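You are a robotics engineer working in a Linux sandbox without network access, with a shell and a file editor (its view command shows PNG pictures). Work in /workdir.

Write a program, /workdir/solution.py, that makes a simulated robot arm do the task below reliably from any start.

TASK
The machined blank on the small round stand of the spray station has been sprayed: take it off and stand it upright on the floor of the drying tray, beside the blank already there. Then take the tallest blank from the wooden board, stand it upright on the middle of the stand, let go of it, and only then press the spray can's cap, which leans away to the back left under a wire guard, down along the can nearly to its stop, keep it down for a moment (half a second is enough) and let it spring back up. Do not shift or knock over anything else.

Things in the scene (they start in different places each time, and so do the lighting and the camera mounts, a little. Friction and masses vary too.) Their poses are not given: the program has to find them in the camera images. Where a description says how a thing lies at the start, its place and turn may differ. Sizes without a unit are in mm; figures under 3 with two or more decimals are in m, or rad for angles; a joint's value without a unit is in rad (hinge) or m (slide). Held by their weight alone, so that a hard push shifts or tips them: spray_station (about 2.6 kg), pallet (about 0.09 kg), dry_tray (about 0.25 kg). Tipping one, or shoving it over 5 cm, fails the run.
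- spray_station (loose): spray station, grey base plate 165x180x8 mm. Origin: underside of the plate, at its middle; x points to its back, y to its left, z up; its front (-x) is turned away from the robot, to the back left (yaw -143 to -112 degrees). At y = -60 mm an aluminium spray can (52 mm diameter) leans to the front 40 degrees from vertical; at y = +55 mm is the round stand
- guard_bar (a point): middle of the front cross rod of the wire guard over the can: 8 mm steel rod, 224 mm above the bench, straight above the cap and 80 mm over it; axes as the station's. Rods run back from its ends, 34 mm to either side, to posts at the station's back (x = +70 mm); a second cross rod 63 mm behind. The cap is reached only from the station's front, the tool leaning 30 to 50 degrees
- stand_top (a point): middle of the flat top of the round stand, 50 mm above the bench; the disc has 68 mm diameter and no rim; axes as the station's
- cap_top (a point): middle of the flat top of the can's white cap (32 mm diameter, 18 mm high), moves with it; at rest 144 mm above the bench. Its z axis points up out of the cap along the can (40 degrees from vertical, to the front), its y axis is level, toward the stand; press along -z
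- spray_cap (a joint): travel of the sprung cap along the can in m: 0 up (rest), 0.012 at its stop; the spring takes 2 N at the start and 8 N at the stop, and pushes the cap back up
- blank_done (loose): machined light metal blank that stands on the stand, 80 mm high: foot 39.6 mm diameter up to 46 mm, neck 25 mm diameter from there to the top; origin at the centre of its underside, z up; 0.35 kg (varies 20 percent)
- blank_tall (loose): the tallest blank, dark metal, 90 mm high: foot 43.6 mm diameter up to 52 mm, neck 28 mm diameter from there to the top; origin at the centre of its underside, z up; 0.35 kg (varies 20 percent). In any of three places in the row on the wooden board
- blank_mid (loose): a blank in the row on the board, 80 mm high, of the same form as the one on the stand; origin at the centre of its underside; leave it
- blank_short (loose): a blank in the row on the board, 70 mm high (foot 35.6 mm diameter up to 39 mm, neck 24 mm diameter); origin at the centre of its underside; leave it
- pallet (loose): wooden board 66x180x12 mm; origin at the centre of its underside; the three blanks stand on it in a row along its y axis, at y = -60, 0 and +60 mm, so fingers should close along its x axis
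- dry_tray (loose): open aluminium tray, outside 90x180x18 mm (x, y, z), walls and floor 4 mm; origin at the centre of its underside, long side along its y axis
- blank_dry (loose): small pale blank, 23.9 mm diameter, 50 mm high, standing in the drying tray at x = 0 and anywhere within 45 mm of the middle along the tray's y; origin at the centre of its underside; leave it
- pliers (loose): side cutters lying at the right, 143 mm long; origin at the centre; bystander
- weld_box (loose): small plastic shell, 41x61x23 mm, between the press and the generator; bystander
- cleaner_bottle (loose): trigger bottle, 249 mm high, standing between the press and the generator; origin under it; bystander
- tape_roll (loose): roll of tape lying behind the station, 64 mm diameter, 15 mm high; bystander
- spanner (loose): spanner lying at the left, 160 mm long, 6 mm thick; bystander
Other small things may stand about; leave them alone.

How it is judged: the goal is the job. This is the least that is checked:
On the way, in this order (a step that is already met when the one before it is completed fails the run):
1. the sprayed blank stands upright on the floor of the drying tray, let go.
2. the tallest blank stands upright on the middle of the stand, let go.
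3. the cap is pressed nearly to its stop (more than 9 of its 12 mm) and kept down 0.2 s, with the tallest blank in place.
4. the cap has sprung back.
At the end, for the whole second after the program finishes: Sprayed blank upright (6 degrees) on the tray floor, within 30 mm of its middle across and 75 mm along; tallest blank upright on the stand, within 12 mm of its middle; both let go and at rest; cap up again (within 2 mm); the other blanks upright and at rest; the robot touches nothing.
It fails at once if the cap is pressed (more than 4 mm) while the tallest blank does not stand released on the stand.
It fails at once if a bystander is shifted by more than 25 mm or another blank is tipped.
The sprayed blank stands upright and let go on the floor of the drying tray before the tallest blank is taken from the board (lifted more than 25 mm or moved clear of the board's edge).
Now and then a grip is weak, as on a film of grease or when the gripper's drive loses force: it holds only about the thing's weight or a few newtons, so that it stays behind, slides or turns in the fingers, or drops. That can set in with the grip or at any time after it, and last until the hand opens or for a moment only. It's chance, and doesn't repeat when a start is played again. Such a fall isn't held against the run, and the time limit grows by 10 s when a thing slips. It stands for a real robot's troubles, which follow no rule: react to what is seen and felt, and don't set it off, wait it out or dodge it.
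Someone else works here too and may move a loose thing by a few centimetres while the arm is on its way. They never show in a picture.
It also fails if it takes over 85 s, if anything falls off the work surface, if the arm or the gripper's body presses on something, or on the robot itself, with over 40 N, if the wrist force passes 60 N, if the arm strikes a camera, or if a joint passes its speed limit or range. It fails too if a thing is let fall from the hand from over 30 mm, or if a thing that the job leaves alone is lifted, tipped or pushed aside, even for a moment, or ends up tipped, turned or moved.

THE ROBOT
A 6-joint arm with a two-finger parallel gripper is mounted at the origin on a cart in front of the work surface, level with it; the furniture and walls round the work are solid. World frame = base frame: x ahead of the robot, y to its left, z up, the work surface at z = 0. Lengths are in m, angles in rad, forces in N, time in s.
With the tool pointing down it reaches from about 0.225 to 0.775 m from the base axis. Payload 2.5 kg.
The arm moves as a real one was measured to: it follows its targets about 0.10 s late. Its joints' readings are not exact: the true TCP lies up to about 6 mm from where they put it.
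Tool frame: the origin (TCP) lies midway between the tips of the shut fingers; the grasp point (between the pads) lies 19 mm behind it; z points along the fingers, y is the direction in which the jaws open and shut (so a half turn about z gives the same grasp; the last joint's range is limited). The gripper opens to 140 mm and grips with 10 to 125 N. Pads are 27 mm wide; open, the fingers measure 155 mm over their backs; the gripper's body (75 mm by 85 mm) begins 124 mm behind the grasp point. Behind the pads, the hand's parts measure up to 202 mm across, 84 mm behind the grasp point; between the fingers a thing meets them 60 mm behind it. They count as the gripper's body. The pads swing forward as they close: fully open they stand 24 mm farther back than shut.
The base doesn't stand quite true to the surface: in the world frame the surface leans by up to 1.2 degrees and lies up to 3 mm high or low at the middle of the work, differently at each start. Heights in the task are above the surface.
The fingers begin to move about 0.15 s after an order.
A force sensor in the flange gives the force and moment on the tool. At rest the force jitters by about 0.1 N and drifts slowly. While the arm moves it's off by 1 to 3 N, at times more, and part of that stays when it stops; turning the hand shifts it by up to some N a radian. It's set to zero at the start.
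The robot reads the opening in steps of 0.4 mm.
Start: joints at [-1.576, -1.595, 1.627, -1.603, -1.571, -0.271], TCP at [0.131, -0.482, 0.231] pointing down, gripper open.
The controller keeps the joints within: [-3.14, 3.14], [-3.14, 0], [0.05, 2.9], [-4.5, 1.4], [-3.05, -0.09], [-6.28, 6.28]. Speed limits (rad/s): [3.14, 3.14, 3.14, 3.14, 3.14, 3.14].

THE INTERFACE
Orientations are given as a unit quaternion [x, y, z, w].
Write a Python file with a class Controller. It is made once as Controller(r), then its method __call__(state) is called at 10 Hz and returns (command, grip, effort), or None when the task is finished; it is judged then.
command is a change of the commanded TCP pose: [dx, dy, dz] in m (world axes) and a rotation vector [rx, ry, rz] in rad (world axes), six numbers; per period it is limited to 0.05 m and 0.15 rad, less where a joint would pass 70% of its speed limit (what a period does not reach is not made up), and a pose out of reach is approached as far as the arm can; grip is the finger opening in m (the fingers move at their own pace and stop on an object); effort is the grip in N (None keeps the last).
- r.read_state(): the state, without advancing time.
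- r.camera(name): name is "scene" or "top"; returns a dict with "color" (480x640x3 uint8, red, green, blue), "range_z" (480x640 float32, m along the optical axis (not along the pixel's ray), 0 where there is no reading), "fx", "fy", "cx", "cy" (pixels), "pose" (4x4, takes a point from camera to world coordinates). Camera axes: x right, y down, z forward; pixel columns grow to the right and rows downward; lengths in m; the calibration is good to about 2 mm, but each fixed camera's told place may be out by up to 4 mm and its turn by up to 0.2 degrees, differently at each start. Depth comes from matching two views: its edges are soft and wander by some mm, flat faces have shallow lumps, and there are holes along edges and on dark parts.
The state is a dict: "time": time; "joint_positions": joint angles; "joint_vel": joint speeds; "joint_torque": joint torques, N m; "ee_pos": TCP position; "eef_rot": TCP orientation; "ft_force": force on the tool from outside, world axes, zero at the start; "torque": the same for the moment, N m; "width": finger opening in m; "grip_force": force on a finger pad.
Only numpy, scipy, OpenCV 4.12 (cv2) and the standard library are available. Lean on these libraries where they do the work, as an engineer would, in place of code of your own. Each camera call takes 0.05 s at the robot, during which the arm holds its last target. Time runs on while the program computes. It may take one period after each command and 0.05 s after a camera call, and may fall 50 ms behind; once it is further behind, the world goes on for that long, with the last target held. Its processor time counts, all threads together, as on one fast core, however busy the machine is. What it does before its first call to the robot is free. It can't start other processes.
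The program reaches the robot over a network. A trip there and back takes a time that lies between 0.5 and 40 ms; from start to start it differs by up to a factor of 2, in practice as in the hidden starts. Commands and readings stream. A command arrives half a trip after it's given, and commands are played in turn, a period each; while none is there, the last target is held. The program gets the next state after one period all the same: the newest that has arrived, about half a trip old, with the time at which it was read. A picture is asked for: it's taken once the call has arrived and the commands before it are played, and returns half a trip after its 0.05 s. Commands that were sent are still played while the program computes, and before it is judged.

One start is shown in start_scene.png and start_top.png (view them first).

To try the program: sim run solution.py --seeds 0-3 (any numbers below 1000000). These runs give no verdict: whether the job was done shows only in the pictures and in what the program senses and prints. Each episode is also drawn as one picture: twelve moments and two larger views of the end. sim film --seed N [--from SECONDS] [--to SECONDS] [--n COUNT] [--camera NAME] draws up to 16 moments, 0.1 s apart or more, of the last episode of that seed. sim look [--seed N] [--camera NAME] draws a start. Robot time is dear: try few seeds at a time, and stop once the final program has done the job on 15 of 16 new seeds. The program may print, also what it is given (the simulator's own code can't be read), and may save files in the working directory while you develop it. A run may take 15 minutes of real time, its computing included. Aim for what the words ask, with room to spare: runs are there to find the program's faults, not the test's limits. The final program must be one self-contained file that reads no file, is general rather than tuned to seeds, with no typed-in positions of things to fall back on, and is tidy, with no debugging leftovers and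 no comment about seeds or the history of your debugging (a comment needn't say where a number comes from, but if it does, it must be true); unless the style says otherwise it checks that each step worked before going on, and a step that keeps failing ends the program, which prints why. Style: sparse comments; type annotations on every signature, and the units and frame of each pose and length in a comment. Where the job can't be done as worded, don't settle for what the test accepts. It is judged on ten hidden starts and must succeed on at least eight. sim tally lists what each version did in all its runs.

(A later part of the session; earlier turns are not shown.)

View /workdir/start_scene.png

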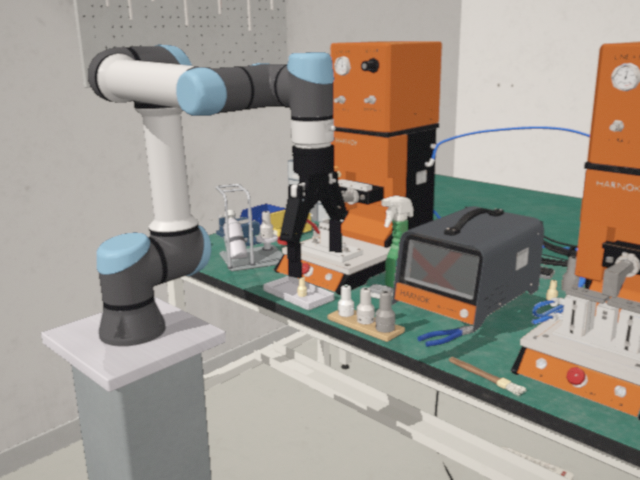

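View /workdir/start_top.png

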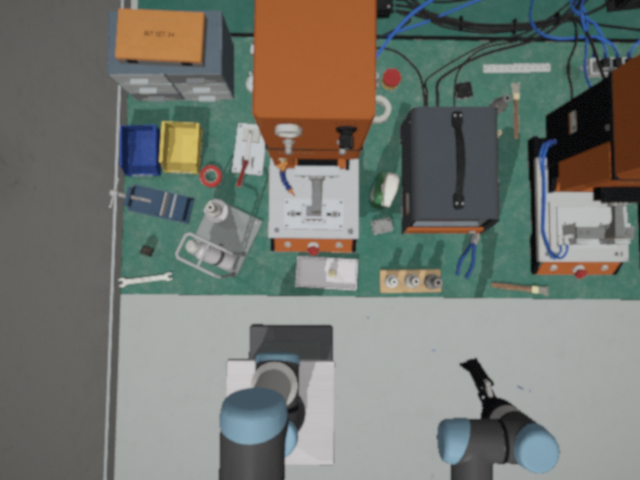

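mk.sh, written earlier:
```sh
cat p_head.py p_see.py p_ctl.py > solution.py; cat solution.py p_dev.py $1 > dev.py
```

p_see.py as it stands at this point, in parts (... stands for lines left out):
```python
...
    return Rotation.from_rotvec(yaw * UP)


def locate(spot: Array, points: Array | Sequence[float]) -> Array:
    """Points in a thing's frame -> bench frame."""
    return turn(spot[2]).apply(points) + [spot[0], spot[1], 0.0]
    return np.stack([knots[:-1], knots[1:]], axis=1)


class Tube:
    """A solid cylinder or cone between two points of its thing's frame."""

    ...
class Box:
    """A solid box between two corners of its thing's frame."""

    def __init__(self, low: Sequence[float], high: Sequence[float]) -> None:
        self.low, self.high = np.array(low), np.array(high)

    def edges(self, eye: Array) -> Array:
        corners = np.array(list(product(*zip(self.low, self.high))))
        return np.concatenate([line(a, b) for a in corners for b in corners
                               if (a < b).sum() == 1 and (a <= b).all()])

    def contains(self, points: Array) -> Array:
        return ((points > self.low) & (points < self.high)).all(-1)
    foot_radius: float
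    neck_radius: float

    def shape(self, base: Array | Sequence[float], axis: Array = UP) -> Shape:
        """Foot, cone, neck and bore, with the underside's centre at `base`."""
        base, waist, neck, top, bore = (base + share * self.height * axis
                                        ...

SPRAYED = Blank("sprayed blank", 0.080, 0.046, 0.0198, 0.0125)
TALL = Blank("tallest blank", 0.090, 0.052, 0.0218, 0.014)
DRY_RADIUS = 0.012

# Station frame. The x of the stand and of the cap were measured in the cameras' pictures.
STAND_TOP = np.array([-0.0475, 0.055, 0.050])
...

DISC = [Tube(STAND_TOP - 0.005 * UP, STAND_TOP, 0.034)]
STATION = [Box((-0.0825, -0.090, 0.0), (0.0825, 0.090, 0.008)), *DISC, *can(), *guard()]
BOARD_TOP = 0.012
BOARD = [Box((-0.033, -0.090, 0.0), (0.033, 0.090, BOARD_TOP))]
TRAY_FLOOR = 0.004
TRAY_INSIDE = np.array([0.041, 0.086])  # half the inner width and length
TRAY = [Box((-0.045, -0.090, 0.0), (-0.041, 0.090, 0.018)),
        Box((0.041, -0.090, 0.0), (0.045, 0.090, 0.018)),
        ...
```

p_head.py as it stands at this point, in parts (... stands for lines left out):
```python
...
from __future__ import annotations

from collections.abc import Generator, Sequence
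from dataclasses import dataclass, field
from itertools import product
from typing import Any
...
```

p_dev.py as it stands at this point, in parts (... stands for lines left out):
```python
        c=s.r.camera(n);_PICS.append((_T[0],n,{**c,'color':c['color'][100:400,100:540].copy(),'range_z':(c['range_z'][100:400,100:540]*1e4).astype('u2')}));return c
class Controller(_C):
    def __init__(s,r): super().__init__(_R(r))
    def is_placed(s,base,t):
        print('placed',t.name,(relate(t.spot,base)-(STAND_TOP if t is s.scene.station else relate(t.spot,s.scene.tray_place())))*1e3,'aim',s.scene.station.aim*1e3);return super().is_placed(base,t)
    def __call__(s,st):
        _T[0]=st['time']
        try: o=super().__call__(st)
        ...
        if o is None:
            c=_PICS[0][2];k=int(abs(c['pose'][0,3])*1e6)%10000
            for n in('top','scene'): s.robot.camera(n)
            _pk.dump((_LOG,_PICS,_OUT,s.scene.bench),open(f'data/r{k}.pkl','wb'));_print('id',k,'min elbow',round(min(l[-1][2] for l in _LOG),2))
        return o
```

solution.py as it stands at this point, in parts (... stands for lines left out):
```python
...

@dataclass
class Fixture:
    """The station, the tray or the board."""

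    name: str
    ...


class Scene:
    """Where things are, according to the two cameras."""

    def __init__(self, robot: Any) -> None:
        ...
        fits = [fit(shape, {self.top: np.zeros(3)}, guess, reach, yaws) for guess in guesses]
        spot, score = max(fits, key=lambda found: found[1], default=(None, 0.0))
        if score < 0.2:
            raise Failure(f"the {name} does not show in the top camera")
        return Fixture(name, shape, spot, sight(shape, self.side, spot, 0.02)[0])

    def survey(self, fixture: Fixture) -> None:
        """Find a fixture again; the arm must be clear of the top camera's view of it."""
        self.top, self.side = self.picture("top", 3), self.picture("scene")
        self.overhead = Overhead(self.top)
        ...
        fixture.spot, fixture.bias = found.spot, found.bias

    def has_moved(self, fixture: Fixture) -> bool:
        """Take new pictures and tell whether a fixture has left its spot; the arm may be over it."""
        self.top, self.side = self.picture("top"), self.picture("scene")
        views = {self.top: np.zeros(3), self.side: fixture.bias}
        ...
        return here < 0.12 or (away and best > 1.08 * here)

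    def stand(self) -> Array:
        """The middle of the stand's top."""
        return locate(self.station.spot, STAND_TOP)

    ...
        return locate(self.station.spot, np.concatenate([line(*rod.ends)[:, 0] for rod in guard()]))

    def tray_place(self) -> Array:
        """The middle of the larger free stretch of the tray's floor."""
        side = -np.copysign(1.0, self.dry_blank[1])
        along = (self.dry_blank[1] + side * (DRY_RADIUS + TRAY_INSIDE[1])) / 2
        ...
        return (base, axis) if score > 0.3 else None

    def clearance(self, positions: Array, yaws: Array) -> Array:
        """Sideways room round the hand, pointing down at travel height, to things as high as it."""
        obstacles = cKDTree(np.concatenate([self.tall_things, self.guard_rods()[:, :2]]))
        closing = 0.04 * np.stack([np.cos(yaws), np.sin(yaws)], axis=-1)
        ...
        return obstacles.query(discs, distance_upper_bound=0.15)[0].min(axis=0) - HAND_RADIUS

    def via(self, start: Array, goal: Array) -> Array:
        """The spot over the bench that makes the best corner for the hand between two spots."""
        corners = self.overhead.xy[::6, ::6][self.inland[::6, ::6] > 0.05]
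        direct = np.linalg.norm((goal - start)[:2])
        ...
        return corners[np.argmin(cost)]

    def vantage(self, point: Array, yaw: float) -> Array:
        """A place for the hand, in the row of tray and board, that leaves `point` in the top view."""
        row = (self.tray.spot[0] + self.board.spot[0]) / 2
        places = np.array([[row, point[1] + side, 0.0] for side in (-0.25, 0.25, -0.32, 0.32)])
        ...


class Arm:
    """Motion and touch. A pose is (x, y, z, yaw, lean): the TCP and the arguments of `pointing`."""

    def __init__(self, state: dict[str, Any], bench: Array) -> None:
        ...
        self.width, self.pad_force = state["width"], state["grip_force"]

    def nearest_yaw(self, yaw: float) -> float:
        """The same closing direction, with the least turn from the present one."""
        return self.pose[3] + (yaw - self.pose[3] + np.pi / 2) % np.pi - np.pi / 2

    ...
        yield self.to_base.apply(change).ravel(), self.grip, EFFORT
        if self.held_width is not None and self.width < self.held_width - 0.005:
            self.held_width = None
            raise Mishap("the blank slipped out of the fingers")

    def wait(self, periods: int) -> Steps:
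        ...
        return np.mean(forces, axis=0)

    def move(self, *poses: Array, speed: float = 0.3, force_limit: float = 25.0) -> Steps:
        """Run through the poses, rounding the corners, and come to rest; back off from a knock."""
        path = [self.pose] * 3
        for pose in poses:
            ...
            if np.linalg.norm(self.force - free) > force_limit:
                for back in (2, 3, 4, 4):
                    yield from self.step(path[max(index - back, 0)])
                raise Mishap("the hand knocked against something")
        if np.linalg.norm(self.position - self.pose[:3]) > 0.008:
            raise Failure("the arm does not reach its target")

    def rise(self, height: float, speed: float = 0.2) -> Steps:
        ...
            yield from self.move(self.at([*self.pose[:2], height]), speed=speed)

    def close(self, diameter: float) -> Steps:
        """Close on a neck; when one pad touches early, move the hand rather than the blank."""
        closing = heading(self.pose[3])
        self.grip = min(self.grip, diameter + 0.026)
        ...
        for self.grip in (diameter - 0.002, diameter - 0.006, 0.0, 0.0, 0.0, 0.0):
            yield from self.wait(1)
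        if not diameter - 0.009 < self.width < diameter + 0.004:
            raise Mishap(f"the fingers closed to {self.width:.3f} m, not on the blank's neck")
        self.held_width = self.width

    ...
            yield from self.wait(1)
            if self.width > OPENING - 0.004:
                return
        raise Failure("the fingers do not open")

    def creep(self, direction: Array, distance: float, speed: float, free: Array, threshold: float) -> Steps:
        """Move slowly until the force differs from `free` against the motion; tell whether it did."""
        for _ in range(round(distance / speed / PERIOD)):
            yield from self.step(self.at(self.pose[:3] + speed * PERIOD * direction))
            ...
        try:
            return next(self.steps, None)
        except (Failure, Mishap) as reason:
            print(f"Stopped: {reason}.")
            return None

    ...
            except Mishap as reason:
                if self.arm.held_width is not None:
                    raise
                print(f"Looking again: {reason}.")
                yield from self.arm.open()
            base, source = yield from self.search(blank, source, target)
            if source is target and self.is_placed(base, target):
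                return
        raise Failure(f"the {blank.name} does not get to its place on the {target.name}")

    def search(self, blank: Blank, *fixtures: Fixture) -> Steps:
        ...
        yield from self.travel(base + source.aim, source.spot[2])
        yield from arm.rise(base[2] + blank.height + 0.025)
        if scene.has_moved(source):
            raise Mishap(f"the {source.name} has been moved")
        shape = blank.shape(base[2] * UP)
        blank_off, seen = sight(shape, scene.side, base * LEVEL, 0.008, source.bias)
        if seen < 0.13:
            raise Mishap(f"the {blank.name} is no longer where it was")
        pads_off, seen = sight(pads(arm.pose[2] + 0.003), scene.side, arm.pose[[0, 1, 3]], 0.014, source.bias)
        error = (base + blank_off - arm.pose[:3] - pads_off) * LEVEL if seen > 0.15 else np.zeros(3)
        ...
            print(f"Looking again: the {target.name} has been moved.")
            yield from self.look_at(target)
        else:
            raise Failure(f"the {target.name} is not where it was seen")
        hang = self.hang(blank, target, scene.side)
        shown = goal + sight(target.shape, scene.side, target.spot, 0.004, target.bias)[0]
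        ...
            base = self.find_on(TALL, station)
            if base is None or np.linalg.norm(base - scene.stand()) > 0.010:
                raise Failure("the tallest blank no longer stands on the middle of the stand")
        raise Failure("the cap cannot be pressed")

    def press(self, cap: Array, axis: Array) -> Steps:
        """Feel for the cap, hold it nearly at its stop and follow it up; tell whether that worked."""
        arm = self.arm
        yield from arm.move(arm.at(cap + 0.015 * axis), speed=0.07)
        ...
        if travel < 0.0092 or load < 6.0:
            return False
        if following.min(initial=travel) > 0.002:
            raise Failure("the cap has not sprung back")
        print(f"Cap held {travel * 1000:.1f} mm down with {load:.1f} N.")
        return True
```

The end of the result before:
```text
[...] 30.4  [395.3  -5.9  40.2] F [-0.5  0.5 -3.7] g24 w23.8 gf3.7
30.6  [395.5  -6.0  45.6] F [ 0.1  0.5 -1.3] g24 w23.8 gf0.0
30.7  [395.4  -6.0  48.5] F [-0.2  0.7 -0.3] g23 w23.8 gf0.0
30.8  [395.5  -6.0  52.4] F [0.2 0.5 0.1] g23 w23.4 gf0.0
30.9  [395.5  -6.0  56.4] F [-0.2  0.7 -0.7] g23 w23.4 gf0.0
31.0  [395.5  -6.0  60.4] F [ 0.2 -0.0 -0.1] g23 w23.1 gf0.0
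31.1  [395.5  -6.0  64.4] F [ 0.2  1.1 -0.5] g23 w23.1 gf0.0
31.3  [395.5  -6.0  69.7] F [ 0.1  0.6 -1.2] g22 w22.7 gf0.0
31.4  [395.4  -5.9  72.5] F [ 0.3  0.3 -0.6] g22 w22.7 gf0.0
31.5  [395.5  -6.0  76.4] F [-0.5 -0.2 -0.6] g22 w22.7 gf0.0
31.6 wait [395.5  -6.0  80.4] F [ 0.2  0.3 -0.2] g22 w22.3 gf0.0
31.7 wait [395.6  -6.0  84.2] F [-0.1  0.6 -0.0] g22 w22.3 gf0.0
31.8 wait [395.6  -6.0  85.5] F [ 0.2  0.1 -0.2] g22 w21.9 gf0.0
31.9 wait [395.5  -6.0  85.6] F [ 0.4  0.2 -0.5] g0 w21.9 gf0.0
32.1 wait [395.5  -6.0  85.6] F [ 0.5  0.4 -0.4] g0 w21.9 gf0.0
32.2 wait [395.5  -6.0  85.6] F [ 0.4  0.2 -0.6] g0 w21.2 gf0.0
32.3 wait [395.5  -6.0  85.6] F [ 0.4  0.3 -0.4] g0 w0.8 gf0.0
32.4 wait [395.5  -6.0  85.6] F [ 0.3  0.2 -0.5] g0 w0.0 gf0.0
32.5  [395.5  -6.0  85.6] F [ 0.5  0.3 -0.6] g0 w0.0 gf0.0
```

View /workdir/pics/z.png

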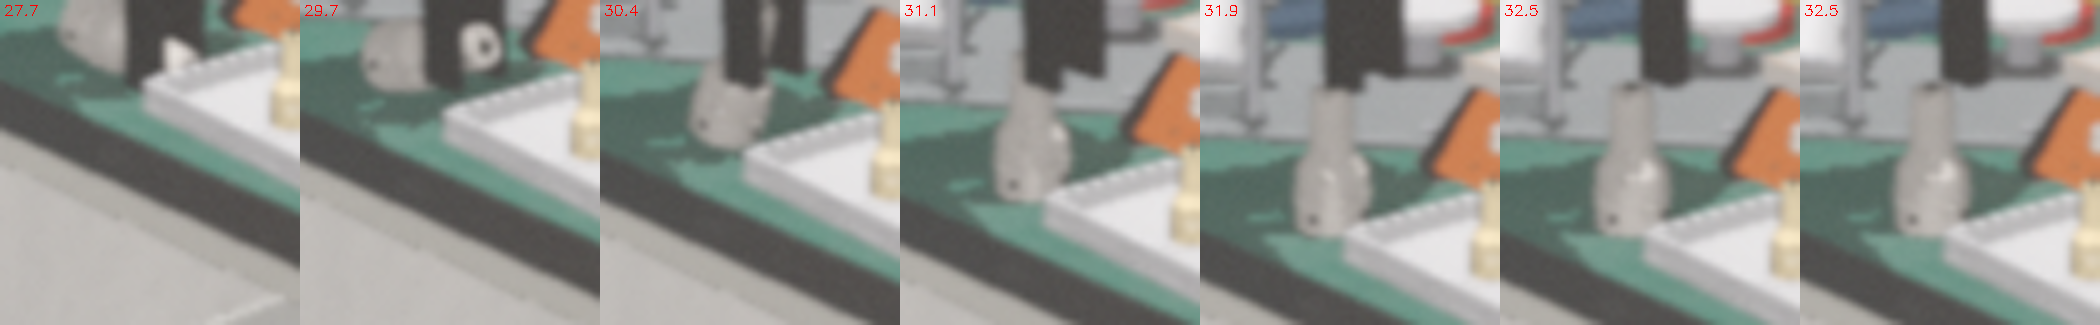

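```bash
cd /workdir; python3 - <<'E'
s=open('p_see.py').read()
def rep(a,b):
    global s
    assert s.count(a)==1,(a,s.count(a));s=s.replace(a,b)
rep('''    def __init__(self, low: Sequence[float], high: Sequence[float]) -> None:
        self.low, self.high = np.array(low), np.array(high)
''','''    def __init__(self, low: Sequence[float], high: Sequence[float], lid: bool = True) -> None:
        """Without a `lid`, the edges round the top do not show."""
        self.low, self.high, self.lid = np.array(low), np.array(high), lid
''')
rep('''        return np.concatenate([line(a, b) for a in corners for b in corners
                               if (a < b).sum() == 1 and (a <= b).all()])''','''        return np.concatenate([line(a, b) for a in corners for b in corners
                               if (a < b).sum() == 1 and (a <= b).all()
                               and (self.lid or a[2] < self.high[2])])''')
rep("DRY_RADIUS = 0.012\n",'DRY = Blank("dry blank", 0.050, 0.029, 0.012, 0.0075)\n')
rep("class Tube:","class Tube:")
rep('''def locate(''','''def gap(first: Array, second: Array) -> float:
    """The level distance between two points or spots."""
    return float(np.linalg.norm(first[:2] - second[:2]))


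def locate(''')
open('p_see.py','w').write(s)
s=open('p_head.py').read()
s=s.replace("from dataclasses","from contextlib import suppress\nfrom dataclasses")
s+='''class Knock(Mishap):
    """The hand, or what it holds, met something on its way."""


'''
open('p_head.py','w').write(s)
E
cat > p_ctl.py <<'E'


# ---------------------------------------------------------------- the scene

TURNS = np.radians(np.arange(-18, 19, 3))  # how far a thing may have been turned since last seen
NUDGE = 0.06  # m; how far it may have been moved
HAND_RADIUS = 0.045  # m; three such discs along the closing direction cover the hand from above
CARRY_BOTTOM = 0.130  # m; height of a carried blank's underside, above the blanks on the board


@dataclass(eq=False)
class Fixture:
    """The station, the tray or the board."""

    name: str
    shape: Shape
    spot: Array
    bias: Array  # m; by how much the scene camera shows it off the place that the top camera gives
    # m; what to add to a seen point near it so that the fingers really arrive there
    aim: Array = field(default_factory=lambda: np.zeros(3))


@dataclass
class Find:
    """Where a blank was seen."""

    base: Array  # m; centre of its underside
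    axis: Array  # toward its neck
    fixture: Fixture  # the nearest one
    seated: bool  # whether it stands on that fixture, in the place meant for blanks


class Scene:
    """Where things are, according to the two cameras."""

    def __init__(self, robot: Any) -> None:
        self.robot = robot
        frames = [robot.camera("top") for _ in range(3)]
        self.bench = find_bench(View(frames, np.eye(4)))
        self.top, self.side = View(frames, self.bench), self.picture("scene", 2)
        self.overhead = self.first_overhead = Overhead(self.top)

        grey, wood = patches(self.overhead.grey, 0.005), patches(self.overhead.wood, 0.003)
        near = np.radians([-4, -2, 0, 2, 4])
        self.tray = self._detect("tray", TRAY, grey, 0.012, near)
        self.board = self._detect("board", BOARD, wood, 0.012, near)
        yaw = STATION_YAWS.mean()
        plates = [spot * LEVEL + yaw * UP for spot in grey if gap(spot, self.tray.spot) > 0.05]
        self.station = self._detect("station", STATION, plates, 0.06, STATION_YAWS - yaw)
        self.fixtures = (self.station, self.tray, self.board)
        self.dry_base = self.find_dry()

        height, xy = self.overhead.height, self.overhead.xy
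        off_station = np.linalg.norm(xy - self.station.spot[:2], axis=-1) > 0.14
        self.tall_things = xy[off_station & (height > CARRY_BOTTOM - 0.015)]
        on_bench = ndimage.binary_fill_holes(height > -0.03)
        self.inland = ndimage.distance_transform_edt(on_bench) * CELL

    def picture(self, camera: str, frames: int = 1) -> View:
        return View([self.robot.camera(camera) for _ in range(frames)], self.bench)

    def _detect(self, name: str, shape: Shape, guesses: list[Array], reach: float,
                yaws: Array) -> Fixture:
        fits = [fit(shape, {self.top: np.zeros(3)}, guess, reach, yaws) for guess in guesses]
        spot, score = max(fits, key=lambda found: found[1], default=(None, 0.0))
        if score < 0.2:
            raise Failure(f"the {name} does not show in the top camera")
        return Fixture(name, shape, spot, sight(shape, self.side, spot, 0.02)[0])

    def survey(self, fixture: Fixture) -> None:
        """Find a fixture again; the arm must be clear of the top camera's view of it."""
        self.top, self.side = self.picture("top", 3), self.picture("scene")
        self.overhead = Overhead(self.top)
        found = self._detect(fixture.name, fixture.shape, [fixture.spot], NUDGE, TURNS)
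        fixture.spot, fixture.bias = found.spot, found.bias

    def has_moved(self, fixture: Fixture) -> bool:
        """Take new pictures and tell whether a fixture has left its spot; the arm may be over it."""
        self.top, self.side = self.picture("top"), self.picture("scene")
        views = {self.top: np.zeros(3), self.side: fixture.bias}
        spot, best = fit(fixture.shape, views, fixture.spot, NUDGE, TURNS)
        here = fit(fixture.shape, views, fixture.spot, 0.0, np.radians([-1, 0, 1]))[1]
        away = gap(spot, fixture.spot) > 0.006 or abs(spot[2] - fixture.spot[2]) > 0.06
        return here < 0.12 or (away and best > 1.08 * here)

    def still_stands(self, blank: Blank, base: Array, near: Fixture) -> bool:
        """Whether the scene camera's last picture shows a blank upright on `base`."""
        off, score = sight(blank.shape(base[2] * UP), self.side, base * LEVEL, 0.015, near.bias)
        return score > 0.17 and np.linalg.norm(off) < 0.007

    def stand(self) -> Array:
        """The middle of the stand's top."""
        return locate(self.station.spot, STAND_TOP)

    def tray_place(self) -> Array:
        """The middle of the larger free stretch of the tray's floor."""
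        dry = relate(self.tray.spot, self.dry_base)[1]
        along = (dry - np.copysign(DRY.foot_radius + TRAY_HALF_INSIDE, dry)) / 2
        return locate(self.tray.spot, (0.0, along, TRAY_FLOOR))

    def guard_rods(self) -> Array:
        return locate(self.station.spot, np.concatenate([line(*rod.ends)[:, 0] for rod in guard()]))

    # The next four methods work on the last survey.

    def standing(self, blank: Blank, spot: Array, half_size: Sequence[float],
                 floor: float) -> Array | None:
        """The base of a blank that is the highest thing in a rectangle and stands at height `floor`."""
        top = self.overhead.peak(spot, half_size)
        if abs(top[2] + PEAK_LOSS - floor - blank.height) > 0.008:
            return None
        spot, score = fit(blank.shape(floor * UP), {self.top: np.zeros(3)}, top * LEVEL, 0.006)
        return spot * LEVEL + floor * UP if score > 0.15 else None

    def find_dry(self) -> Array:
        top = self.overhead.peak(self.tray.spot, (0.03, 0.075))
        spot = fit(DRY.shape(TRAY_FLOOR * UP), {self.top: np.zeros(3)}, top * LEVEL, 0.003)[0]
        return spot * LEVEL + TRAY_FLOOR * UP

    def find_on(self, blank: Blank, fixture: Fixture) -> Find | None:
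        if fixture is self.station:
            base = self.standing(blank, self.stand() * LEVEL, (0.03, 0.03), STAND_TOP[2])
        elif fixture is self.tray:
            base = self.standing(blank, fixture.spot, (0.03, 0.075), TRAY_FLOOR)
        else:
            base = self.standing(blank, fixture.spot, (0.033, 0.09), BOARD_TOP)
        return None if base is None else Find(base, UP, fixture, True)

    def find_fallen(self, blank: Blank, others: Sequence[Array]) -> Find | None:
        """A blank, upright or lying, where there was none at the start and none of `others` is."""
        now, before, xy = self.overhead.height, self.first_overhead.height, self.overhead.xy
        unclear = ndimage.binary_dilation((now > 0.17) | (before > 0.17) | (before < -0.03), iterations=4)
        unclear |= cKDTree(np.array([*self.guard_rods(), *others])[:, :2]).query(xy)[0] < 0.028
        gain = ndimage.median_filter(np.nan_to_num(np.where(unclear, 0.0, now - before)), 7)
        gain = ndimage.gaussian_filter(gain, 2.0)
        cells = np.argwhere((gain == ndimage.maximum_filter(gain, 15)) & (gain > 0.015))
        best, least_score = None, 0.39
        for cell in sorted(cells, key=lambda cell: -gain[tuple(cell)])[:3]:
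            top = self.overhead.peak(np.array([*cell_to_xy(cell), 0.0]), (0.009, 0.009))
            near = min(self.fixtures, key=lambda fixture: gap(fixture.spot, top))
            floor = np.nanmedian(before[np.linalg.norm(xy - top[:2], axis=-1) < 0.015])
            base = self.standing(blank, top * LEVEL, (0.01, 0.01), floor)
            if base is not None:
                return Find(base, UP, near, False)
            views = {self.top: np.zeros(3), self.side: near.bias}
            for slope in (-0.2, 0.0, 0.2):
                axis = np.array([np.cos(slope), 0.0, np.sin(slope)])
                base = (top[2] + 0.002 - blank.foot_radius) * UP - 0.3 * blank.height * axis
                spot = top * LEVEL
                for yaws in (np.radians(np.arange(0, 360, 8)), TURNS):
                    spot, score = fit(blank.shape(base, axis), views, spot, 0.018, yaws)
                if score > least_score:
                    best = Find(locate(spot, base), turn(spot[2]).apply(axis), near, False)
                    least_score = score
        return best

    def room(self, tips: Array, yaw: float, opening: float) -> float:
        """The least height of the hand, pointing down with its TCP at `tips`, above what is under it.

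        The fingers get a margin, because the soft depth picture smears the blank between them.
        """
        points = np.dstack([self.overhead.xy, np.nan_to_num(self.overhead.height)]).reshape(-1, 3)
        along, across, _ = np.abs(relate(np.array([*tips[:2], yaw]), points)).T
        outward = along - opening / 2
        underside = np.select([(across < 0.016) & (outward > 0.0) & (outward < 0.011),
                               (across < 0.022) & (outward > 0.0) & (outward < 0.030),
                               (across < 0.025) & (outward < 0.055),
                               (across < 0.045) & (along < 0.06)], [0.022, 0.06, 0.085, 0.135], np.inf)
        beside = self.clearance(tips, np.array(yaw))
        return min(float((tips[2] + underside - points[:, 2]).min()), float(beside))

    def clearance(self, positions: Array, yaws: Array) -> Array:
        """Sideways room round the hand, pointing down at travel height, to things as high as it."""
        obstacles = cKDTree(np.concatenate([self.tall_things, self.guard_rods()[:, :2]]))
        closing = 0.04 * np.stack([np.cos(yaws), np.sin(yaws)], axis=-1)
        discs = np.stack([positions[..., :2] + side * closing for side in (-1, 0, 1)])
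        return obstacles.query(discs, distance_upper_bound=0.15)[0].min(axis=0) - HAND_RADIUS

    def via(self, start: Array, goal: Array) -> Array:
        """The spot over the bench that makes the best corner for the hand between two spots."""
        corners = self.overhead.xy[::6, ::6][self.inland[::6, ::6] > 0.05]
        lengths = sum(np.linalg.norm(corners - end[:2], axis=1) for end in (start, goal))
        corners = np.array([[*corner, yaw] for corner in corners[lengths < gap(start, goal) + 0.12]
                            for yaw in np.linspace(start[2], goal[2], 3)] + [(start + goal) / 2])
        cost = np.zeros(len(corners))
        for end in (start, goal):
            legs = np.linspace(corners, end, 12, axis=1)
            lack = np.maximum(0.05 - self.clearance(legs, legs[..., 2]), 0.0)
            length = np.linalg.norm((corners - end)[:, :2], axis=1)
            cost += np.maximum(length, 0.25 * np.abs(corners[:, 2] - end[2]))
            cost += length * ((lack / 0.012) ** 2).mean(axis=1)
        return corners[cost.argmin()]

    def vantage(self, point: Array, yaw: float) -> Array:
        """A place for the hand, in the row of tray and board, that leaves `point` in the top view."""
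        row = (self.tray.spot[0] + self.board.spot[0]) / 2
        places = np.array([[row, point[1] + side, 0.0] for side in (-0.25, 0.25, -0.32, 0.32)])
        cramped = self.clearance(places, np.full(len(places), yaw)) < 0.03
        return places[np.argmin(np.linalg.norm(places, axis=1) + cramped + [0, 0, 0.2, 0.2])]


# ---------------------------------------------------------------- the arm

PERIOD = 0.1  # s
TURN_RATE = 1.1  # rad/s
EFFORT = 40.0  # N
OPENING = 0.060  # m; for taking and leaving a blank


def pointing(yaw: float, lean: float) -> Rotation:
    """The tool pointing down and closing along `yaw`, then leaned about that direction."""
    down = Rotation.from_matrix([[0, 1, 0], [1, 0, 0], [0, 0, -1]])
    return turn(yaw) * Rotation.from_rotvec([lean, 0, 0]) * down


class Arm:
    """Motion and touch. A pose is (x, y, z, yaw, lean): the TCP and the arguments of `pointing`."""

    def __init__(self, state: dict[str, Any], bench: Array) -> None:
        self.to_base, self.origin = Rotation.from_matrix(bench[:3, :3]), bench[:3, 3]
        self.sense(state)
        self.rotation = self.to_base.inv() * Rotation.from_quat(state["eef_rot"])
        closing = self.rotation.apply([0, 1, 0])
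        self.pose = np.array([*self.position, np.arctan2(closing[1], closing[0]), 0.0])  # commanded
        self.grip = OPENING
        self.holding = False

    def sense(self, state: dict[str, Any]) -> None:
        self.position = self.to_base.inv().apply(state["ee_pos"] - self.origin)
        self.force = self.to_base.inv().apply(state["ft_force"])
        self.width, self.pad_force = state["width"], state["grip_force"]

    def nearest_yaw(self, yaw: float) -> float:
        """The same closing direction, with the least turn from the present one."""
        return self.pose[3] + (yaw - self.pose[3] + np.pi / 2) % np.pi - np.pi / 2

    def at(self, position: Array | Sequence[float]) -> Array:
        """The pose at a position, with the present orientation."""
        return np.array([*position, *self.pose[3:]])

    def at_height(self, height: float) -> Array:
        return self.at([*self.pose[:2], height])

    def step(self, pose: Array) -> Steps:
        rotation = pointing(*pose[3:])
        change = [pose[:3] - self.pose[:3], (rotation * self.rotation.inv()).as_rotvec()]
        self.pose, self.rotation = pose, rotation
        yield self.to_base.apply(change).ravel(), self.grip, EFFORT
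        if self.holding and self.width < 0.013:
            self.holding = False
            raise Mishap("the blank slipped out of the fingers")

    def wait(self, periods: int) -> Steps:
        for _ in range(periods):
            yield from self.step(self.pose)

    def mean_force(self, periods: int) -> Steps:
        forces = []
        for _ in range(periods):
            yield from self.step(self.pose)
            forces.append(self.force)
        return np.mean(forces, axis=0)

    def move(self, *poses: Array, speed: float = 0.3, force_limit: float = 25.0) -> Steps:
        """Run through the poses, rounding the corners, and come to rest; back off from a knock."""
        path = [self.pose] * 3
        for pose in poses:
            change = pose - path[-1]
            duration = max(np.linalg.norm(change[:3]) / speed, np.linalg.norm(change[3:]) / TURN_RATE)
            path += list(np.linspace(path[-1], pose, int(np.ceil(duration / PERIOD)) + 1)[1:])
        path = ndimage.uniform_filter1d(np.array(path + [path[-1]] * 10), 3, axis=0, mode="nearest")
        free = self.force
        for index in range(2, len(path)):
            yield from self.step(path[index])
            if np.linalg.norm(self.force - free) > force_limit:
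                index = min(index, len(path) - 11)
                for back in (1, 2, 3, 4, 4, 4):
                    yield from self.step(path[max(index - back, 0)])
                raise Knock("the hand knocked against something")
            if index >= len(path) - 9 and np.linalg.norm(self.position - self.pose[:3]) < 0.002:
                return
        if np.linalg.norm(self.position - self.pose[:3]) > 0.005:
            raise Failure("the arm does not reach its target")

    def creep(self, direction: Array, distance: float, speed: float, free: Array,
              threshold: float) -> Steps:
        """Move slowly until the force differs from `free` against the motion; tell whether it did."""
        for _ in range(round(distance / speed / PERIOD)):
            yield from self.step(self.at(self.pose[:3] + speed * PERIOD * direction))
            if (free - self.force) @ direction > threshold:
                return True
        return False

    def touch_down(self, lowest: float, speed: float, relief: float) -> Steps:
        """Creep down to the height `lowest`, or to a touch and then `relief` back up."""
        free = yield from self.mean_force(2)
        if (yield from self.creep(-UP, self.pose[2] - lowest, speed, free, 2.5)):
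            yield from self.step(self.at_height(self.position[2] + relief))
            yield from self.wait(1)

    def close(self, diameter: float) -> Steps:
        """Close on a neck; when one pad touches early, move the hand rather than the blank."""
        closing = heading(self.pose[3])
        self.grip = min(self.grip, diameter + 0.024)
        free = yield from self.mean_force(2)
        while self.grip > diameter - 0.004 and self.pad_force < 0.2:
            self.grip -= 0.002
            yield from self.wait(1)
        offset = (self.width + 0.002 - diameter) / 2
        if offset > 0.0018:
            self.grip = self.width - 0.002
            push = ((yield from self.mean_force(2)) - free) @ closing
            if abs(push) > 0.3:
                centred = self.pose[:3] + np.sign(push) * offset * closing
                yield from self.move(self.at(centred), speed=0.05)
        for grip in (diameter - 0.002, diameter - 0.006, 0.0, 0.0, 0.0, 0.0):
            self.grip = grip
            yield from self.wait(1)
        if not diameter - 0.009 < self.width < diameter + 0.004:
            raise Mishap(f"the fingers closed to {self.width:.3f} m, not on the blank's neck")
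        self.holding = True

    def pinch(self, force: float, poses: Sequence[Array] | Array) -> Steps:
        """Step through the poses while the opening keeps the pads at less than the least effort."""
        for pose in poses:
            self.grip += np.clip(4e-5 * (self.pad_force - force), -0.0002, 0.0004)
            yield from self.step(pose)

    def open(self, opening: float = OPENING) -> Steps:
        self.holding = False
        self.grip = opening
        for _ in range(15):
            if self.width > opening - 0.004:
                return
            yield from self.wait(1)
        raise Failure("the fingers do not open")


# ---------------------------------------------------------------- the job

ATTEMPTS = 5
TRAVEL_HEIGHT = CARRY_BOTTOM + TALL.grasp_height  # m; of the TCP
PRESS_LEAN = np.radians(35)  # a little less than the can's lean, which keeps the wrist in reach
PRESS_TRAVEL = 0.011  # m; of the 0.012 to the stop


def pads(tips: float) -> Shape:
    """The open finger pads with their tips at a height, in a frame whose x is the closing direction."""
    return [Box((x, -0.0135, tips), (x + 0.0075, 0.0135, tips + 0.045), lid=False)
            for x in (OPENING / 2, -OPENING / 2 - 0.0075)]


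class Controller:
    def __init__(self, r: Any) -> None:
        self.robot = r
        self.arm: Arm | None = None
        self.aimed = False
        self.placed: list[Array] = []  # bases of the blanks that have reached their places
        self.steps = self.job()

    def __call__(self, state: dict[str, Any]) -> Order | None:
        if self.arm is not None:
            self.arm.sense(state)
        try:
            return next(self.steps, None)
        except (Failure, Mishap) as reason:
            print(f"Stopped: {reason}.")
            return None

    def job(self) -> Steps:
        scene = self.scene = Scene(self.robot)
        self.arm = Arm(self.robot.read_state(), scene.bench)
        sprayed, tall = scene.find_on(SPRAYED, scene.station), scene.find_on(TALL, scene.board)
        self.placed.append((yield from self.transfer(SPRAYED, sprayed, scene.station, scene.tray)))
        source = scene.board
        for _ in range(ATTEMPTS):
            base = yield from self.transfer(TALL, tall, source, scene.station)
            if (yield from self.spray(base)):
                print("Done: the blanks are changed, and the cap was pressed and is back up.")
                return
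            tall, source = None, scene.station
        raise Failure("the cap cannot be pressed")

    def travel(self, point: Array, yaw: float, height: float = TRAVEL_HEIGHT) -> Steps:
        """Go up to travel height, round whatever stands in the way, and to `height` over a point."""
        arm = self.arm
        start, goal = arm.pose[[0, 1, 3]], np.array([*point[:2], arm.nearest_yaw(yaw)])
        spots = [self.scene.via(start, goal), goal] if gap(start, goal) > 0.06 else [goal]
        poses = [np.array([x, y, TRAVEL_HEIGHT, turned, 0.0]) for x, y, turned in spots]
        yield from arm.move(arm.at_height(max(arm.pose[2], TRAVEL_HEIGHT)), *poses,
                            np.array([*goal[:2], height, goal[2], 0.0]))

    def look_at(self, fixture: Fixture) -> Steps:
        """Take the arm out of the top camera's view of a fixture and find the fixture again."""
        yaw = self.arm.pose[3]
        yield from self.travel(self.scene.vantage(fixture.spot, yaw), yaw)
        self.scene.survey(fixture)

    def transfer(self, blank: Blank, found: Find | None, source: Fixture, target: Fixture) -> Steps:
        """Move a blank to its target and see it stand there; return its base."""
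        for attempt in range(ATTEMPTS):
            try:
                if found is not None and found.axis[2] < 0.9:
                    yield from self.stand_up(blank, found)
                elif found is not None:
                    yield from self.pick(blank, found, wary=attempt < 3)
                    yield from self.place(blank, target)
            except Mishap as reason:
                if self.arm.holding:
                    raise
                print(f"Looking again: {reason}.")
                yield from self.arm.open()
            found = yield from self.search(blank, source, target)
            if self.is_placed(found, target):
                return found.base
        raise Failure(f"the {blank.name} does not get to its place on the {target.name}")

    def search(self, blank: Blank, source: Fixture, target: Fixture) -> Steps:
        """Find a blank that is out of the hand, looking first at the fixture nearest the hand."""
        scene = self.scene
        for fixture in sorted(scene.fixtures, key=lambda fixture: gap(fixture.spot, self.arm.pose)):
            yield from self.look_at(fixture)
            row = [locate(scene.board.spot, (0.0, y, 0.0)) for y in BOARD_PLACES]
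            found = scene.find_on(blank, fixture) if fixture in (source, target) else None
            found = found or scene.find_fallen(blank, [*row, *self.placed])
            if found is not None:
                return found
        raise Failure(f"the {blank.name} is nowhere to be seen")

    def is_placed(self, found: Find, target: Fixture) -> bool:
        if not found.seated or found.fixture is not target:
            return False
        if target is self.scene.station:
            return gap(found.base, self.scene.stand()) < 0.007
        return bool((np.abs(relate(target.spot, found.base)[:2]) < (0.020, 0.066)).all())

    def pick(self, blank: Blank, found: Find, wary: bool) -> Steps:
        """Grasp an upright blank by its neck. If `wary`, give up when the scene camera has doubts."""
        arm, scene, base, source = self.arm, self.scene, found.base, found.fixture
        yaw = source.spot[2]
        if not found.seated:
            rooms = {each: scene.room(base + blank.grasp_height * UP, each, OPENING)
                     for each in np.radians(np.arange(0, 180, 15))}
            yaw = max(rooms, key=rooms.get)
            if rooms[yaw] < 0:
                raise Failure(f"there is no room for the hand round the {blank.name}")
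        arm.grip = OPENING
        yield from self.travel(base + source.aim, yaw, base[2] + blank.height + 0.025)
        if scene.has_moved(source):
            raise Mishap(f"the {source.name} has been moved")
        if wary and not scene.still_stands(blank, base, source):
            raise Mishap(f"the {blank.name} is no longer where it was")

        off, seen = sight(pads(arm.pose[2] + 0.005), scene.side, base * LEVEL + arm.pose[3] * UP,
                          0.006 if self.aimed else 0.014, source.bias)
        over = arm.pose[:3] - (off * LEVEL if seen > 0.15 else 0.0)
        grasp = over * LEVEL + (base[2] + blank.grasp_height) * UP
        yield from arm.move(arm.at(over - 0.005 * UP), arm.at(grasp), speed=0.07, force_limit=8.0)
        yield from arm.close(2 * blank.neck_radius)
        for fixture in (source,) if self.aimed else scene.fixtures:
            fixture.aim = (arm.pose[:3] - base) * LEVEL
        self.aimed = True

        yield from arm.move(arm.at_height(grasp[2] + 0.014), speed=0.05)
        slid = -self.in_hand(blank, source, scene.picture("scene"))[2]
        if wary and (slid > 0.007 or arm.pad_force < EFFORT / 2):
            yield from arm.touch_down(grasp[2] - 0.002, 0.008, 0.0005)
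            yield from arm.open()
            raise Mishap(f"the grip on the {blank.name} is weak")

    def in_hand(self, blank: Blank, near: Fixture, view: View) -> Array:
        """How far the scene camera shows the held blank from its usual place under the TCP."""
        start = -0.012 * UP
        base = self.arm.position - blank.grasp_height * UP + start
        off, seen = sight(blank.shape(base * UP)[:2], view, base * LEVEL, 0.017, near.bias)
        return start + off if seen > 0.15 else np.zeros(3)

    def place(self, blank: Blank, target: Fixture) -> Steps:
        """Carry the held blank to the target, set it down by touch and let go."""
        arm, scene = self.arm, self.scene
        for attempt in range(ATTEMPTS):
            goal = scene.stand() if target is scene.station else scene.tray_place()
            yield from self.travel(goal + target.aim, target.spot[2])
            if self.is_ready(target, wary=attempt < 2):
                yield from arm.move(arm.at_height(goal[2] + blank.height + 0.015), speed=0.2)
                if self.is_ready(target, wary=attempt < 2):
                    break
            print(f"Looking again: something has been moved at the {target.name}.")
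            yield from self.look_at(target)
            if target is scene.tray:
                scene.dry_base = scene.find_dry()
        else:
            raise Failure(f"the {target.name} is not where it was seen")

        held = self.in_hand(blank, target, scene.side)
        shown = goal + sight(target.shape, scene.side, target.spot, 0.004, target.bias)[0]
        across = unit(np.cross(UP, goal - scene.side.eye))
        over = arm.pose[:3] + ((shown - arm.position - held) @ across) * across
        resting = goal[2] + blank.grasp_height
        close = over * LEVEL + (resting + max(-held[2], 0.0) + 0.007) * UP
        with suppress(Knock):
            yield from arm.move(arm.at(over), arm.at(close), speed=0.05, force_limit=8.0)
        yield from arm.touch_down(resting - 0.012, 0.008, 0.0005)
        yield from arm.open()

    def is_ready(self, target: Fixture, wary: bool) -> bool:
        """Whether new pictures show the target, and in the tray the dry blank, where they were."""
        scene = self.scene
        if scene.has_moved(target):
            return False
        return not wary or target is not scene.tray or scene.still_stands(DRY, scene.dry_base, target)

    def stand_up(self, blank: Blank, found: Find) -> Steps:
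        """Pinch a lying blank's neck lightly and lift it, so that it swings onto its foot."""
        arm = self.arm
        neck = found.base + (blank.height - 0.017) * found.axis
        yaw = np.arctan2(found.axis[1], found.axis[0]) + np.pi / 2
        opening = 2 * blank.neck_radius + 0.016
        if self.scene.room(neck - 0.012 * UP, yaw, opening) < 0:
            raise Failure(f"the {blank.name} has fallen where the fingers cannot get at its neck")
        print(f"Standing up the {blank.name}.")
        arm.grip = opening
        yield from self.travel(neck + found.fixture.aim, yaw, neck[2] + 0.06)
        yield from arm.move(arm.at_height(neck[2] + 0.018), speed=0.04, force_limit=6.0)
        yield from arm.touch_down(neck[2] - 0.017, 0.006, 0.0015)
        yield from arm.close(2 * blank.neck_radius)
        arm.holding = False
        arm.grip = arm.width + 0.002
        yield from arm.wait(2)
        yield from arm.pinch(4.5, [arm.pose] * 8)
        share = np.linspace(0.0, 1.0, 17)[1:, None]
        lift = share * blank.shoulder * UP - share ** 3 * 0.025 * unit(found.axis * LEVEL)
        yield from arm.pinch(4.5, [arm.at(arm.pose[:3] + each) for each in lift])
        yield from arm.wait(2)
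        yield from arm.open(opening + 0.008)
        yield from arm.wait(3)

    def spray(self, tall_base: Array) -> Steps:
        """Go in under the guard, press the cap and come out again; tell whether it was pressed."""
        arm, scene, station = self.arm, self.scene, self.scene.station
        arm.grip = 0.0
        yaw = arm.nearest_yaw(station.spot[2] + np.pi / 2)
        lean = -PRESS_LEAN * np.sign(np.sin(yaw - station.spot[2]))
        axis = turn(station.spot[2]).apply(CAN_AXIS)
        cap = locate(station.spot, CAP_TOP) + station.aim
        clear = GUARD_HEIGHT + 0.045
        front = cap * LEVEL - 0.065 * heading(station.spot[2]) + clear * UP
        above, ready = np.array([*front, yaw, 0.0]), np.array([*(cap + 0.035 * axis), yaw, lean])
        yield from arm.move(arm.at_height(clear), above)
        pressed = False
        if not scene.has_moved(station):
            with suppress(Knock):
                yield from arm.move(ready, speed=0.15, force_limit=20.0)
                if not scene.has_moved(station) and scene.still_stands(TALL, tall_base, station):
                    pressed = yield from self.press(cap, axis)
                yield from arm.move(ready, speed=0.1)
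            yield from arm.move(above, speed=0.15)
        if not pressed:
            print("Looking again: the cap or the tallest blank is not where it was seen.")
            yield from arm.move(arm.at(scene.vantage(station.spot, yaw) + clear * UP))
        return pressed

    def press(self, cap: Array, axis: Array) -> Steps:
        """Feel for the cap, hold it nearly at its stop and follow it up; tell whether that worked."""
        arm = self.arm
        yield from arm.move(arm.at(cap + 0.015 * axis), speed=0.06)
        yield from arm.wait(1)
        free = yield from arm.mean_force(3)
        if not (yield from arm.creep(-axis, 0.032, 0.008, free, 1.5)):
            return False
        rest = arm.position @ axis
        while True:
            depth, load = rest - arm.pose[:3] @ axis, (arm.force - free) @ axis
            if load > 10.0 or depth > 0.015 or (depth > PRESS_TRAVEL and load > 6.0):
                break
            yield from arm.step(arm.at(arm.pose[:3] - 0.0006 * axis))
        load = ((yield from arm.mean_force(7)) - free) @ axis
        travel = rest - arm.position @ axis

        felt = []
        while arm.pose[:3] @ axis < rest + 0.006:
            yield from arm.step(arm.at(arm.pose[:3] + 0.001 * axis))
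            felt.append((rest - arm.position @ axis, arm.force @ axis))
        if travel < 0.0092 or load < 6.0:
            return False
        depths, forces = np.array(felt).T
        if depths[forces - forces[-3:].mean() > 1.2].min(initial=travel) > 0.002:
            raise Failure("the cap has not sprung back")
        print(f"The cap was held {travel * 1000:.1f} mm down, with {load:.1f} N.")
        return True
E
python3 - <<'E'
s=open('p_see.py').read()
def rep(a,b):
    global s
    assert s.count(a)==1,(a,s.count(a));s=s.replace(a,b)
rep("TRAY_INSIDE = np.array([0.041, 0.086])  # half the inner width and length","TRAY_HALF_INSIDE = 0.086  # along its y")
rep("BOARD_TOP = 0.012\n","BOARD_TOP = 0.012\nBOARD_PLACES = (-0.060, 0.0, 0.060)  # along its y\n")
rep('''    def shape(self, base''','''    @property
    def grasp_height(self) -> float:
        """Of the finger tips above the underside."""
        return self.shoulder + 0.007

    def shape(self, base''')
open('p_see.py','w').write(s)
s=open('p_dev.py').read()
a=s.index("    def is_placed");b=s.index("    def __call__(s,st)")
s=s[:a]+'''    def is_placed(s,f,t):
        print('found',f.fixture.name,f.seated,f.axis*10,(relate(t.spot,f.base)-(STAND_TOP if t is s.scene.station else relate(t.spot,s.scene.tray_place())))*1e3,'aim',s.scene.station.aim*1e3);return super().is_placed(f,t)
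'''+s[b:]
s=s.replace("            _pk.dump((_LOG,_PICS,","            _pk.dump((_LOG,_PICS[:5]+_PICS[5:][-80:],")
open('p_dev.py','w').write(s)
E
cat > inj_move.py <<'E'

# falsify the believed place of a fixture or blank, as if someone had moved it
_C2=Controller
class Controller(_C2):
    def __init__(s,r):
        super().__init__(r);s.done=set();s.k=None
    def off(s,f,key,*pts):
        if s.k is None: s.k=int(abs(_PICS[0][2]['pose'][0,3])*1e6)%10000
        if key in s.done: return
        s.done.add(key);g=np.random.default_rng(s.k+len(s.done));a=g.choice([.88,.88+np.pi,g.uniform(0,6.28)]);d=.02*heading(a)
        print('INJECT',key,d*1e3)
        if f: f.spot=f.spot+d
        for p in pts: p+=d
    def pick(s,b,found,wary):
        s.off(found.fixture if s.k is None or s.k%2 else None,'pick'+b.name,found.base);return (yield from super().pick(b,found,wary))
    def place(s,b,t):
        if t is s.scene.tray: s.off(t if s.k%2 else None,'tray',s.scene.dry_base)
        else: s.off(t,'stand')
        return (yield from super().place(b,t))
    def spray(s,base):
        s.off(s.scene.station,'spray',base);return (yield from super().spray(base))
E
sh mk.sh inj_move.py; sim run dev.py --seeds 4-6 | grep -v drawn
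```

```text
seed 4: ran (70.65 s, 3.12 s of it while the program computed)
  peaks (forces smoothed over 0.04 s; joint_speed as a share of its limit): {'wrist_N': 18.75, 'joint_speed': 0.25}
  printed:
      0.0 INJECT picksprayed blank [12.7 15.4  0.0]
      4.3 Looking again: the station has been moved.
      6.5 found station True [ 0.0  0.0 10.0] [143.9 396.3  46.0] aim [0.0 0.0 0.0]
     13.2 INJECT tray [-12.7 -15.4   0.0]
     15.3 Looking again: something has been moved at the tray.
     25.2 found tray True [ 0.0  0.0 10.0] [-4.9 -2.4  0.0] aim [ 0.3 -3.2  0.0]
     25.2 INJECT picktallest blank [-14.1  14.2   0.0]
     26.5 Looking again: the tallest blank is no longer where it was.
     28.1 found board True [ 0.0  0.0 10.0] [558.7 203.3 -38.0] aim [ 0.3 -3.2  0.0]
     34.6 INJECT stand [12.7 15.4  0.0]
     37.8 Looking again: something has been moved at the station.
     48.1 found station True [ 0.0  0.0 10.0] [1.8 0.8 0.0] aim [ 0.3 -3.2  0.0]
     48.1 INJECT spray [-15.8  12.3   0.0]
     50.8 Looking again: the cap or the tallest blank is not where it was seen.
     56.7 found station True [ 0.0  0.0 10.0] [ 2.3  1.7 -0.0] aim [ 0.3 -3.2  0.0]
     67.5 The cap was held 10.8 mm down, with 7.2 N.
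     69.2 Done: the blanks are changed, and the cap was pressed and is back up.
    id 9756 min elbow 0.92
seed 5: ran (54.88 s, 2.51 s of it while the program computed)
  peaks (forces smoothed over 0.04 s; joint_speed as a share of its limit): {'wrist_N': 14.37, 'joint_speed': 0.51}
  printed:
      0.0 INJECT picksprayed blank [ -5.7 -19.2   0.0]
      4.0 Looking again: the station has been moved.
      6.0 found station True [ 0.0  0.0 10.0] [103.1 528.7  46.0] aim [0.0 0.0 0.0]
     12.7 INJECT tray [-12.7 -15.4   0.0]
     15.7 Looking again: something has been moved at the tray.
     25.1 found tray True [ 0.0  0.0 10.0] [-0.5 -2.9  0.0] aim [-2.2 -1.1  0.0]
     25.1 INJECT picktallest blank [12.7 15.4  0.0]
     26.6 Looking again: the board has been moved.
     28.4 found board True [ 0.0  0.0 10.0] [293.7 -12.4 -38.0] aim [-2.2 -1.1  0.0]
     34.4 INJECT stand [15.0 13.2  0.0]
     36.6 Looking again: something has been moved at the station.
     46.8 found station True [ 0.0  0.0 10.0] [0.8 2.1 0.0] aim [-2.2 -1.1  0.0]
     46.8 INJECT spray [ 14.2 -14.0   0.0]
     49.5 Looking again: the cap or the tallest blank is not where it was seen.
     52.8 found tray False [ 1.5 -9.9  0.0] [539.2 197.1   8.3] aim [-2.2 -1.1  0.0]
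     52.8 Stopped: the tallest blank has fallen where the fingers cannot get at its neck.
    id 7003 min elbow 1.33
seed 6: ran (70.93 s, 2.47 s of it while the program computed)
  peaks (forces smoothed over 0.04 s; joint_speed as a share of its limit): {'wrist_N': 11.41, 'joint_speed': 0.25}
  printed:
      0.0 INJECT picksprayed blank [12.7 15.4  0.0]
      4.1 Looking again: the station has been moved.
      6.1 found station True [ 0.0  0.0 10.0] [206.7 488.3  46.0] aim [0.0 0.0 0.0]
     12.4 INJECT tray [-16.4 -11.5   0.0]
     15.2 Looking again: something has been moved at the tray.
     24.4 found tray True [ 0.0  0.0 10.0] [-0.5 -2.0  0.0] aim [-3.2  2.7  0.0]
     24.4 INJECT picktallest blank [  9.6 -17.5   0.0]
     26.0 Looking again: the board has been moved.
     27.6 found board True [ 0.0  0.0 10.0] [407.1  93.9 -38.0] aim [-3.2  2.7  0.0]
     34.1 INJECT stand [-19.2  -5.6   0.0]
     36.5 Looking again: something has been moved at the station.
     46.9 found station True [ 0.0  0.0 10.0] [0.2 1.1 0.0] aim [-3.2  2.7  0.0]
     46.9 INJECT spray [-19.5  -4.2   0.0]
     49.5 Looking again: the cap or the tallest blank is not where it was seen.
     55.7 found station True [ 0.0  0.0 10.0] [0.4 1.1 0.0] aim [-3.2  2.7  0.0]
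     67.6 The cap was held 10.8 mm down, with 7.3 N.
     69.4 Done: the blanks are changed, and the cap was pressed and is back up.
    id 6277 min elbow 0.72
3 run
```

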